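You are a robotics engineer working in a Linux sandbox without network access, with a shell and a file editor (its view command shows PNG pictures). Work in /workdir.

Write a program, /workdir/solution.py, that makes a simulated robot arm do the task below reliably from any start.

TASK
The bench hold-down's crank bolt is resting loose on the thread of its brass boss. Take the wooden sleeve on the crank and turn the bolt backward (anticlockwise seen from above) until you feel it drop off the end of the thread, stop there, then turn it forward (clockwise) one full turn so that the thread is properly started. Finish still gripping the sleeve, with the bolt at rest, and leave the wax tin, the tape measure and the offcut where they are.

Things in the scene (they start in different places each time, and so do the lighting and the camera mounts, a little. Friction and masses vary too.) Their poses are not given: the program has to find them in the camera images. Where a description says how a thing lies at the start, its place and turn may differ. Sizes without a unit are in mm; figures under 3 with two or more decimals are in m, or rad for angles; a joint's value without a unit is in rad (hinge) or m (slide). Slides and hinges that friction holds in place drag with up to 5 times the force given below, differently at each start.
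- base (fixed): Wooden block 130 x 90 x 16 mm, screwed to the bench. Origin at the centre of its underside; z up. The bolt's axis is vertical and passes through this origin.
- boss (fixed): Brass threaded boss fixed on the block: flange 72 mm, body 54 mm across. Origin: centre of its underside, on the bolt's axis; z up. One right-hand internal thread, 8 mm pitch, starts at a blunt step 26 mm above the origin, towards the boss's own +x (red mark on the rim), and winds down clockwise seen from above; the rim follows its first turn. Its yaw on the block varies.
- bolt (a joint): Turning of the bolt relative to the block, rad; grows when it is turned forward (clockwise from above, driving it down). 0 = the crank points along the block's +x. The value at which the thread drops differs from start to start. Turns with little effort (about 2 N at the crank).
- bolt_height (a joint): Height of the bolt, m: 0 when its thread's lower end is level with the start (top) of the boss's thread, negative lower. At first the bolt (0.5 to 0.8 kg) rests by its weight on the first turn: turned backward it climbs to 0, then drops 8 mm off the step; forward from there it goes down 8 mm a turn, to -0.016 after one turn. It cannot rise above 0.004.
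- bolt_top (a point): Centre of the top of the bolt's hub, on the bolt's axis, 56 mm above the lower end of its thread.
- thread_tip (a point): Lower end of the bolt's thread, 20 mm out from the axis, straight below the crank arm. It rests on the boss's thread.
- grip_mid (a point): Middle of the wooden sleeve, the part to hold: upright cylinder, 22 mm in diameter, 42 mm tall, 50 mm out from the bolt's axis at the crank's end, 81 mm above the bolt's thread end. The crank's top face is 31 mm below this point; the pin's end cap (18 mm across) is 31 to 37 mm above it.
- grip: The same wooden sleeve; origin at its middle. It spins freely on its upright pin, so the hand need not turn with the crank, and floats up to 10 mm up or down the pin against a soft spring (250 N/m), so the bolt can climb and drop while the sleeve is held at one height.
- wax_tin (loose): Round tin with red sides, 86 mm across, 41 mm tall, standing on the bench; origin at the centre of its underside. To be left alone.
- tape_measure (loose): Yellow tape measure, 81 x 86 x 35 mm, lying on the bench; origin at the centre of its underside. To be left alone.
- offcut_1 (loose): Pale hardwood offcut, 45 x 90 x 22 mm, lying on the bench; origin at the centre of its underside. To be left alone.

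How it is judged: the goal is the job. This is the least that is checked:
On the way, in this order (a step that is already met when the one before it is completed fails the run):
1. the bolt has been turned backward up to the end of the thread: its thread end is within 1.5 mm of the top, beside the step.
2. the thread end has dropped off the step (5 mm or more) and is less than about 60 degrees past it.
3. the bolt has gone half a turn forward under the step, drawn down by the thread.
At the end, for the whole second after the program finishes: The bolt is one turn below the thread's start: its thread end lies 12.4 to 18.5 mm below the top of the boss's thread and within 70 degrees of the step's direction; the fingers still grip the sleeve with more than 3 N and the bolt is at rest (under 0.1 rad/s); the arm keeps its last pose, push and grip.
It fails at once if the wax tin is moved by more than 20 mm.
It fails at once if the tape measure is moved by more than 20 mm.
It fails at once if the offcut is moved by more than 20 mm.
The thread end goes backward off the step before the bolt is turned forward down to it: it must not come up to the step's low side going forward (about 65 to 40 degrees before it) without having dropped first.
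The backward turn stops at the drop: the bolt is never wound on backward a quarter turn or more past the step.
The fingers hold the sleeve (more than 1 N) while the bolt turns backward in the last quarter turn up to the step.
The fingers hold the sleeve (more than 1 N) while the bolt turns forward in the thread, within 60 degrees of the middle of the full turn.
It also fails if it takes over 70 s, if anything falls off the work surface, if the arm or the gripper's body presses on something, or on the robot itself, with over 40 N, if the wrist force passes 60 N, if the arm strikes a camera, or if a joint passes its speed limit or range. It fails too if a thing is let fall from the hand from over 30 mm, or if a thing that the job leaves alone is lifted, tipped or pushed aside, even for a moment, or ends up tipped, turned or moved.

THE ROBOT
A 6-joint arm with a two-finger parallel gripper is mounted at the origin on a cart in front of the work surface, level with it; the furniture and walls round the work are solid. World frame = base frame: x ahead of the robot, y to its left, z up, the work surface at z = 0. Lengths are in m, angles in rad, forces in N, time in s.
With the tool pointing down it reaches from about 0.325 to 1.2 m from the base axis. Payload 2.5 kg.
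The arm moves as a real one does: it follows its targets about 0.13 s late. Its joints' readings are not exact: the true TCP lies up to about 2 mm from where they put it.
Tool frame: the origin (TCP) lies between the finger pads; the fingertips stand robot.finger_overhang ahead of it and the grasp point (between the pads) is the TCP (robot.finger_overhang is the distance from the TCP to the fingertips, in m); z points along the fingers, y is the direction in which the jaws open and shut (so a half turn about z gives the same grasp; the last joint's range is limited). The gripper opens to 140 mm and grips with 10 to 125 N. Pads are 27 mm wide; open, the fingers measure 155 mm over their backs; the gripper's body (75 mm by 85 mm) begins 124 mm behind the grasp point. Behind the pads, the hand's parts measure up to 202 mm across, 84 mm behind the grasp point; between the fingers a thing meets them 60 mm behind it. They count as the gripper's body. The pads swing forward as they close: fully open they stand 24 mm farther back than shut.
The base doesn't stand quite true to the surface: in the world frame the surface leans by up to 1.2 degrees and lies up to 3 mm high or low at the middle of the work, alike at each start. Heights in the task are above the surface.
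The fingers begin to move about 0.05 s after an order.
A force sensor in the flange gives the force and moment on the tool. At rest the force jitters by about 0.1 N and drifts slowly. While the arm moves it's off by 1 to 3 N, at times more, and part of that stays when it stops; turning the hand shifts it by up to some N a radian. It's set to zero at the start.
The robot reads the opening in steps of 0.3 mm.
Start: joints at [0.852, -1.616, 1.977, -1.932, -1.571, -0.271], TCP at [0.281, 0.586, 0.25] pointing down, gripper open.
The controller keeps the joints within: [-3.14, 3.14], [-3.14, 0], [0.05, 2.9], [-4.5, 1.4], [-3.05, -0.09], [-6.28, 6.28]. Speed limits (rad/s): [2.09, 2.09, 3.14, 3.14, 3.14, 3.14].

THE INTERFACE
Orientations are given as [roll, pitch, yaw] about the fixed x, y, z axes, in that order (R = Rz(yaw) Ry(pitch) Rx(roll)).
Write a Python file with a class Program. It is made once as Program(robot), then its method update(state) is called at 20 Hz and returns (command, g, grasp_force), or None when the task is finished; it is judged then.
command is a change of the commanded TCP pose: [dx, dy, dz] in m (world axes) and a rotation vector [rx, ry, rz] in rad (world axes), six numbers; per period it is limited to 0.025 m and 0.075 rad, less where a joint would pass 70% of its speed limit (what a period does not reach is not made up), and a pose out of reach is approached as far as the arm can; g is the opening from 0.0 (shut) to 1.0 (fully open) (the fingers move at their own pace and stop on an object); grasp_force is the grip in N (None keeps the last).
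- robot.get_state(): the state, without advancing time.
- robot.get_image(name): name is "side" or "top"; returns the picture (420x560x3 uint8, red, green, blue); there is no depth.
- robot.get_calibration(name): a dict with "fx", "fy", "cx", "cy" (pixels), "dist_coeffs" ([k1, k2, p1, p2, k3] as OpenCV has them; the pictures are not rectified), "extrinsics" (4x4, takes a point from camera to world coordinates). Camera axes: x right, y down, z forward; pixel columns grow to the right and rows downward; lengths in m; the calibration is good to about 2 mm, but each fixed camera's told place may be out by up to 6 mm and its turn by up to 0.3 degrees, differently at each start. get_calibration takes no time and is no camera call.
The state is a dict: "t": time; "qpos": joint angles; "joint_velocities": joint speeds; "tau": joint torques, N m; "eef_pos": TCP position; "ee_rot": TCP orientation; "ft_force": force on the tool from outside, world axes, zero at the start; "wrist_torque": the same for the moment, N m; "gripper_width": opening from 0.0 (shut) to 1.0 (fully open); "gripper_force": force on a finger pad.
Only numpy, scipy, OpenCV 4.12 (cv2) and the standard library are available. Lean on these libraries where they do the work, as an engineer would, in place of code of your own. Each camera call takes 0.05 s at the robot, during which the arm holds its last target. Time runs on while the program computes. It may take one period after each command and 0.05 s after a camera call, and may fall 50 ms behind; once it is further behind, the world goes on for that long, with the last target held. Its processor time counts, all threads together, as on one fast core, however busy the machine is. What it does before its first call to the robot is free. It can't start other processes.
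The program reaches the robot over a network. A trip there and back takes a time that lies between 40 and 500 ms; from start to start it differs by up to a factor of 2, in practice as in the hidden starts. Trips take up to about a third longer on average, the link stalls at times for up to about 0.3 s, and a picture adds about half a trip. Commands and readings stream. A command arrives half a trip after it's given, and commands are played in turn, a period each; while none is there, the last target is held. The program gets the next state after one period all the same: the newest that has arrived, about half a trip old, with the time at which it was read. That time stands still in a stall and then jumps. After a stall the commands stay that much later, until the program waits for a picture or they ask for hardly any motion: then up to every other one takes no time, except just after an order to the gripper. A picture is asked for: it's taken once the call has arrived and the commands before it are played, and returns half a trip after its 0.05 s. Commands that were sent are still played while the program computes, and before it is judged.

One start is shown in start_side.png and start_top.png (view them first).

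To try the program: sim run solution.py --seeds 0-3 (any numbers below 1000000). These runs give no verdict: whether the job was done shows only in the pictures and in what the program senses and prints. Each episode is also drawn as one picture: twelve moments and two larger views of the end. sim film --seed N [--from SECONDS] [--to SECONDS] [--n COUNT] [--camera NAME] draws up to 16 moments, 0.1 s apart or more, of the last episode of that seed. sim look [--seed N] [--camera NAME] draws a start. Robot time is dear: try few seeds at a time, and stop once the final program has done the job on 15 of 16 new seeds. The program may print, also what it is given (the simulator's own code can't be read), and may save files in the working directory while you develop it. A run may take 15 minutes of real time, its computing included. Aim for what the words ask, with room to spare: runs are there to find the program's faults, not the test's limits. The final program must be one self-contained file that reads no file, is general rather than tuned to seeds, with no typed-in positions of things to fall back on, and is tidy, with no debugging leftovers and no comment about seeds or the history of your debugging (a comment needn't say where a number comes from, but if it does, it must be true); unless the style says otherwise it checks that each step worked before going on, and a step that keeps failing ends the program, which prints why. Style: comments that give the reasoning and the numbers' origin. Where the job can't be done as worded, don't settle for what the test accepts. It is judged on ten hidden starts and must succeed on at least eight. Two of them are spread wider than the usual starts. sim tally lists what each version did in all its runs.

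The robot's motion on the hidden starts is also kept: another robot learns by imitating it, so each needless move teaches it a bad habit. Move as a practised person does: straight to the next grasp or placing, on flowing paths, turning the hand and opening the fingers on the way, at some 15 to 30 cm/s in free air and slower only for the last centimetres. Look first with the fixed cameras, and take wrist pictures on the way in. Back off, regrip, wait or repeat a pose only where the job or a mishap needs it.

View /workdir/start_side.png

View /workdir/start_top.png

```bash
cd /workdir; ls -la; sim --help; sim run --help; sim look --help; python3 -c "import cv2,scipy,numpy;print(cv2.__version__)"; nproc
```

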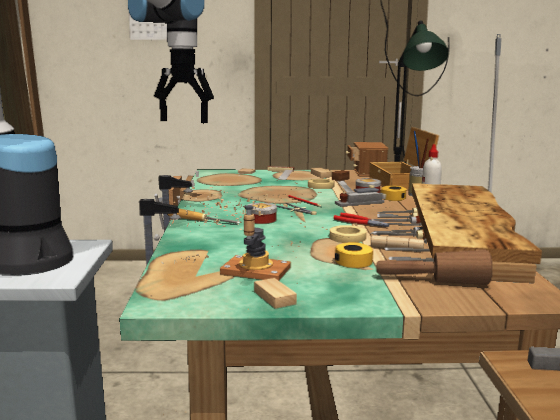

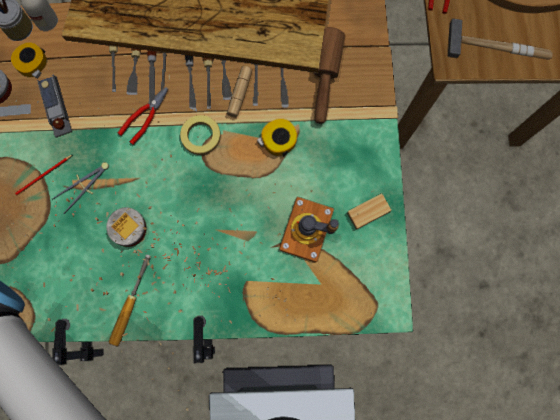

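```text
total 724
drwxr-xr-x  3 agent agent   4096 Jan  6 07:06 .
drwxr-xr-x 23 root  root    4096 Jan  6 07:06 ..
drwxr-xr-x  2 agent agent   4096 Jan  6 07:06 pics
-rw-r--r--  1 agent agent 338409 Jan  1  1970 start_side.png
-rw-r--r--  1 agent agent 385510 Jan  1  1970 start_top.png
usage: sim [-h] {run,look,film,tally} ...

positional arguments:
  {run,look,film,tally}

options:
  -h, --help            show this help message and exit
usage: sim run [-h] [--seeds SEEDS] [--film] program

positional arguments:
  program

options:
  -h, --help     show this help message and exit
  --seeds SEEDS
  --film
usage: sim look [-h] [--seed SEED] [--camera CAMERA]

options:
  -h, --help       show this help message and exit
  --seed SEED
  --camera CAMERA
4.12.0
4
```

```bash
cd /workdir; mkdir -p d; cat > grab.py <<'E'
import numpy as np, pickle, time, os
class Program:
    def __init__(s, robot):
        s.r=robot
        d={n:(robot.get_image(n),robot.get_calibration(n)) for n in ('side','top')}
        d['state']=robot.get_state()
        k=len([f for f in os.listdir('/workdir/d') if f.endswith('.pkl')])
        pickle.dump(d,open('/workdir/d/%d.pkl'%k,'wb'))
        if k==0:
            print(d['side'][1],d['top'][1],d['state'],robot.finger_overhang,[a for a in dir(robot) if a[0]!='_'])
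    def update(s,st): return None
E
sim run grab.py --seeds 0-0; ls d pics; sim look --seed 1; sim look --seed 2 --camera top; ls pics; sim tally
```

```text
seed 0: ran (1.62 s)
  peaks (forces smoothed over 0.04 s; joint_speed as a share of its limit): {'wrist_N': 0.03, 'joint_speed': 0.0}
  printed:
    {'fx': 592.5690619103935, 'fy': 592.5690619103935, 'cx': 278.1860889165155, 'cy': 211.377614382602, 'dist_coeffs': array([-0.07321581,  0.        ,  0.        ,  0.        ,  0.        ]), 'extrinsics': array([[ 0.99869439, -0.02646143,  0.04369558,  0.48917285],
           [-0.04862393, -0.23020419,  0.97192682, -1.25994527],
           [-0.01565967, -0.97278252, -0.2311903 ,  0.40644638],
           [ 0.        ,  0.        ,  0.        ,  1.        ]])} {'fx': 620.5187392794185, 'fy': 620.5187392794185, 'cx': 270.1418836557522, 'cy': 204.76285432136288, 'dist_coeffs': array([-0.15397783,  0.        ,  0.        ,  0.        ,  0.        ]), 'extrinsics': array([[-0.00458388, -0.97818564,  0.20768208,  0.29130363],
           [-0.99985561,  0.00788175,  0.01505471,  0.01668199],
           [-0.0163632 , -0.20758308, -0.97808052,  1.38648924],
           [ 0.        ,  0.        ,  0.        ,  1.        ]])} {'t': 0.2667, 'qpos': array([ 0.85200239, -1.61629924,  1.97740115, -1.93189915, -1.57079698,
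           -0.27099596]), 'joint_velocities': array([ 0.00073054, -0.00038361,  0.00017901,  0.00032352,  0.00010172,
           -0.00034979]), 'tau': array([ 3.49692432e-01, -4.19023257e+01, -4.43466770e+01, -4.19729287e+00,
           -1.65357764e-02,  3.17225296e-03]), 'eef_pos': array([0.28144671, 0.58592239, 0.25021229]), 'ee_rot': array([ 3.14159178e+00, -7.04935197e-07,  1.12299835e+00]), 'ft_force': array([-0.03232066, -0.14807686, -0.04070282]), 'wrist_torque': array([-0.00877118, -0.00713651, -0.00163457]), 'gripper_force': 0.0, 'gripper_width': 0.9991428571428569} 0.019 ['MotionError', 'finger_overhang', 'get_calibration', 'get_image', 'get_state']
1 run
d:
0.pkl

pics:
picture: /workdir/pics/look_1.png
picture: /workdir/pics/look_2.png
look_1.png
look_2.png
version 1, grab.py: 1 runs, on seeds 0; peak wrist force 0 N, highest fall 0 mm, largest shift of a thing to be left alone 0 mm
The program as it stands hasn't run.
```

View /workdir/pics/look_1.png

View /workdir/pics/look_2.png

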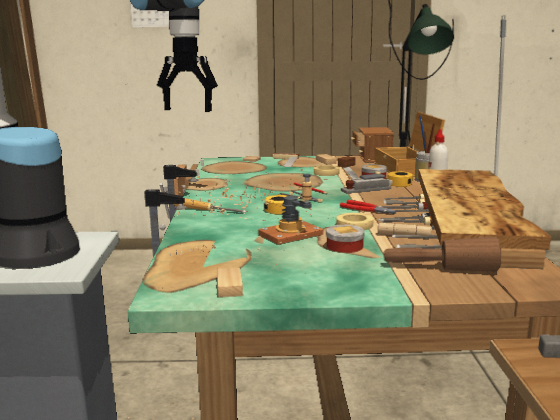

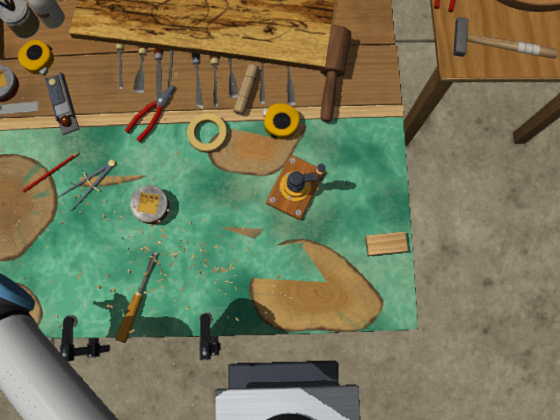

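```bash
cd /workdir; sim run grab.py --seeds 1-11 | grep -c ran; ls d; cat > zoom.py <<'E'
import pickle,cv2,numpy as np,sys
def proj(P,c):
    T=np.linalg.inv(c['extrinsics']);p=np.atleast_2d(P)@T[:3,:3].T+T[:3,3]
    x=p[:,:2]/p[:,2:];r=(x**2).sum(1,keepdims=True)
    return x*(1+c['dist_coeffs'][0]*r)*[c['fx'],c['fy']]+[c['cx'],c['cy']]
if __name__=='__main__':
  for n in('top','side'):
    o=[]
    for k in range(12):
        d=pickle.load(open(f'd/{k}.pkl','rb'));im,c=d[n]
        u,v=proj([.55,0,.03],c)[0].astype(int)
        o.append(cv2.resize(im[v-90:v+90,u-110:u+110,::-1],None,fx=2,fy=2,interpolation=cv2.INTER_CUBIC))
    cv2.imwrite(f'pics/{n}s.png',np.vstack([np.hstack(o[i:i+4]) for i in(0,4,8)]))
E
python3 zoom.py
```

View /workdir/pics/tops.png

View /workdir/pics/sides.png

```text
11
0.pkl
1.pkl
10.pkl
11.pkl
2.pkl
3.pkl
4.pkl
5.pkl
6.pkl
7.pkl
8.pkl
9.pkl
```

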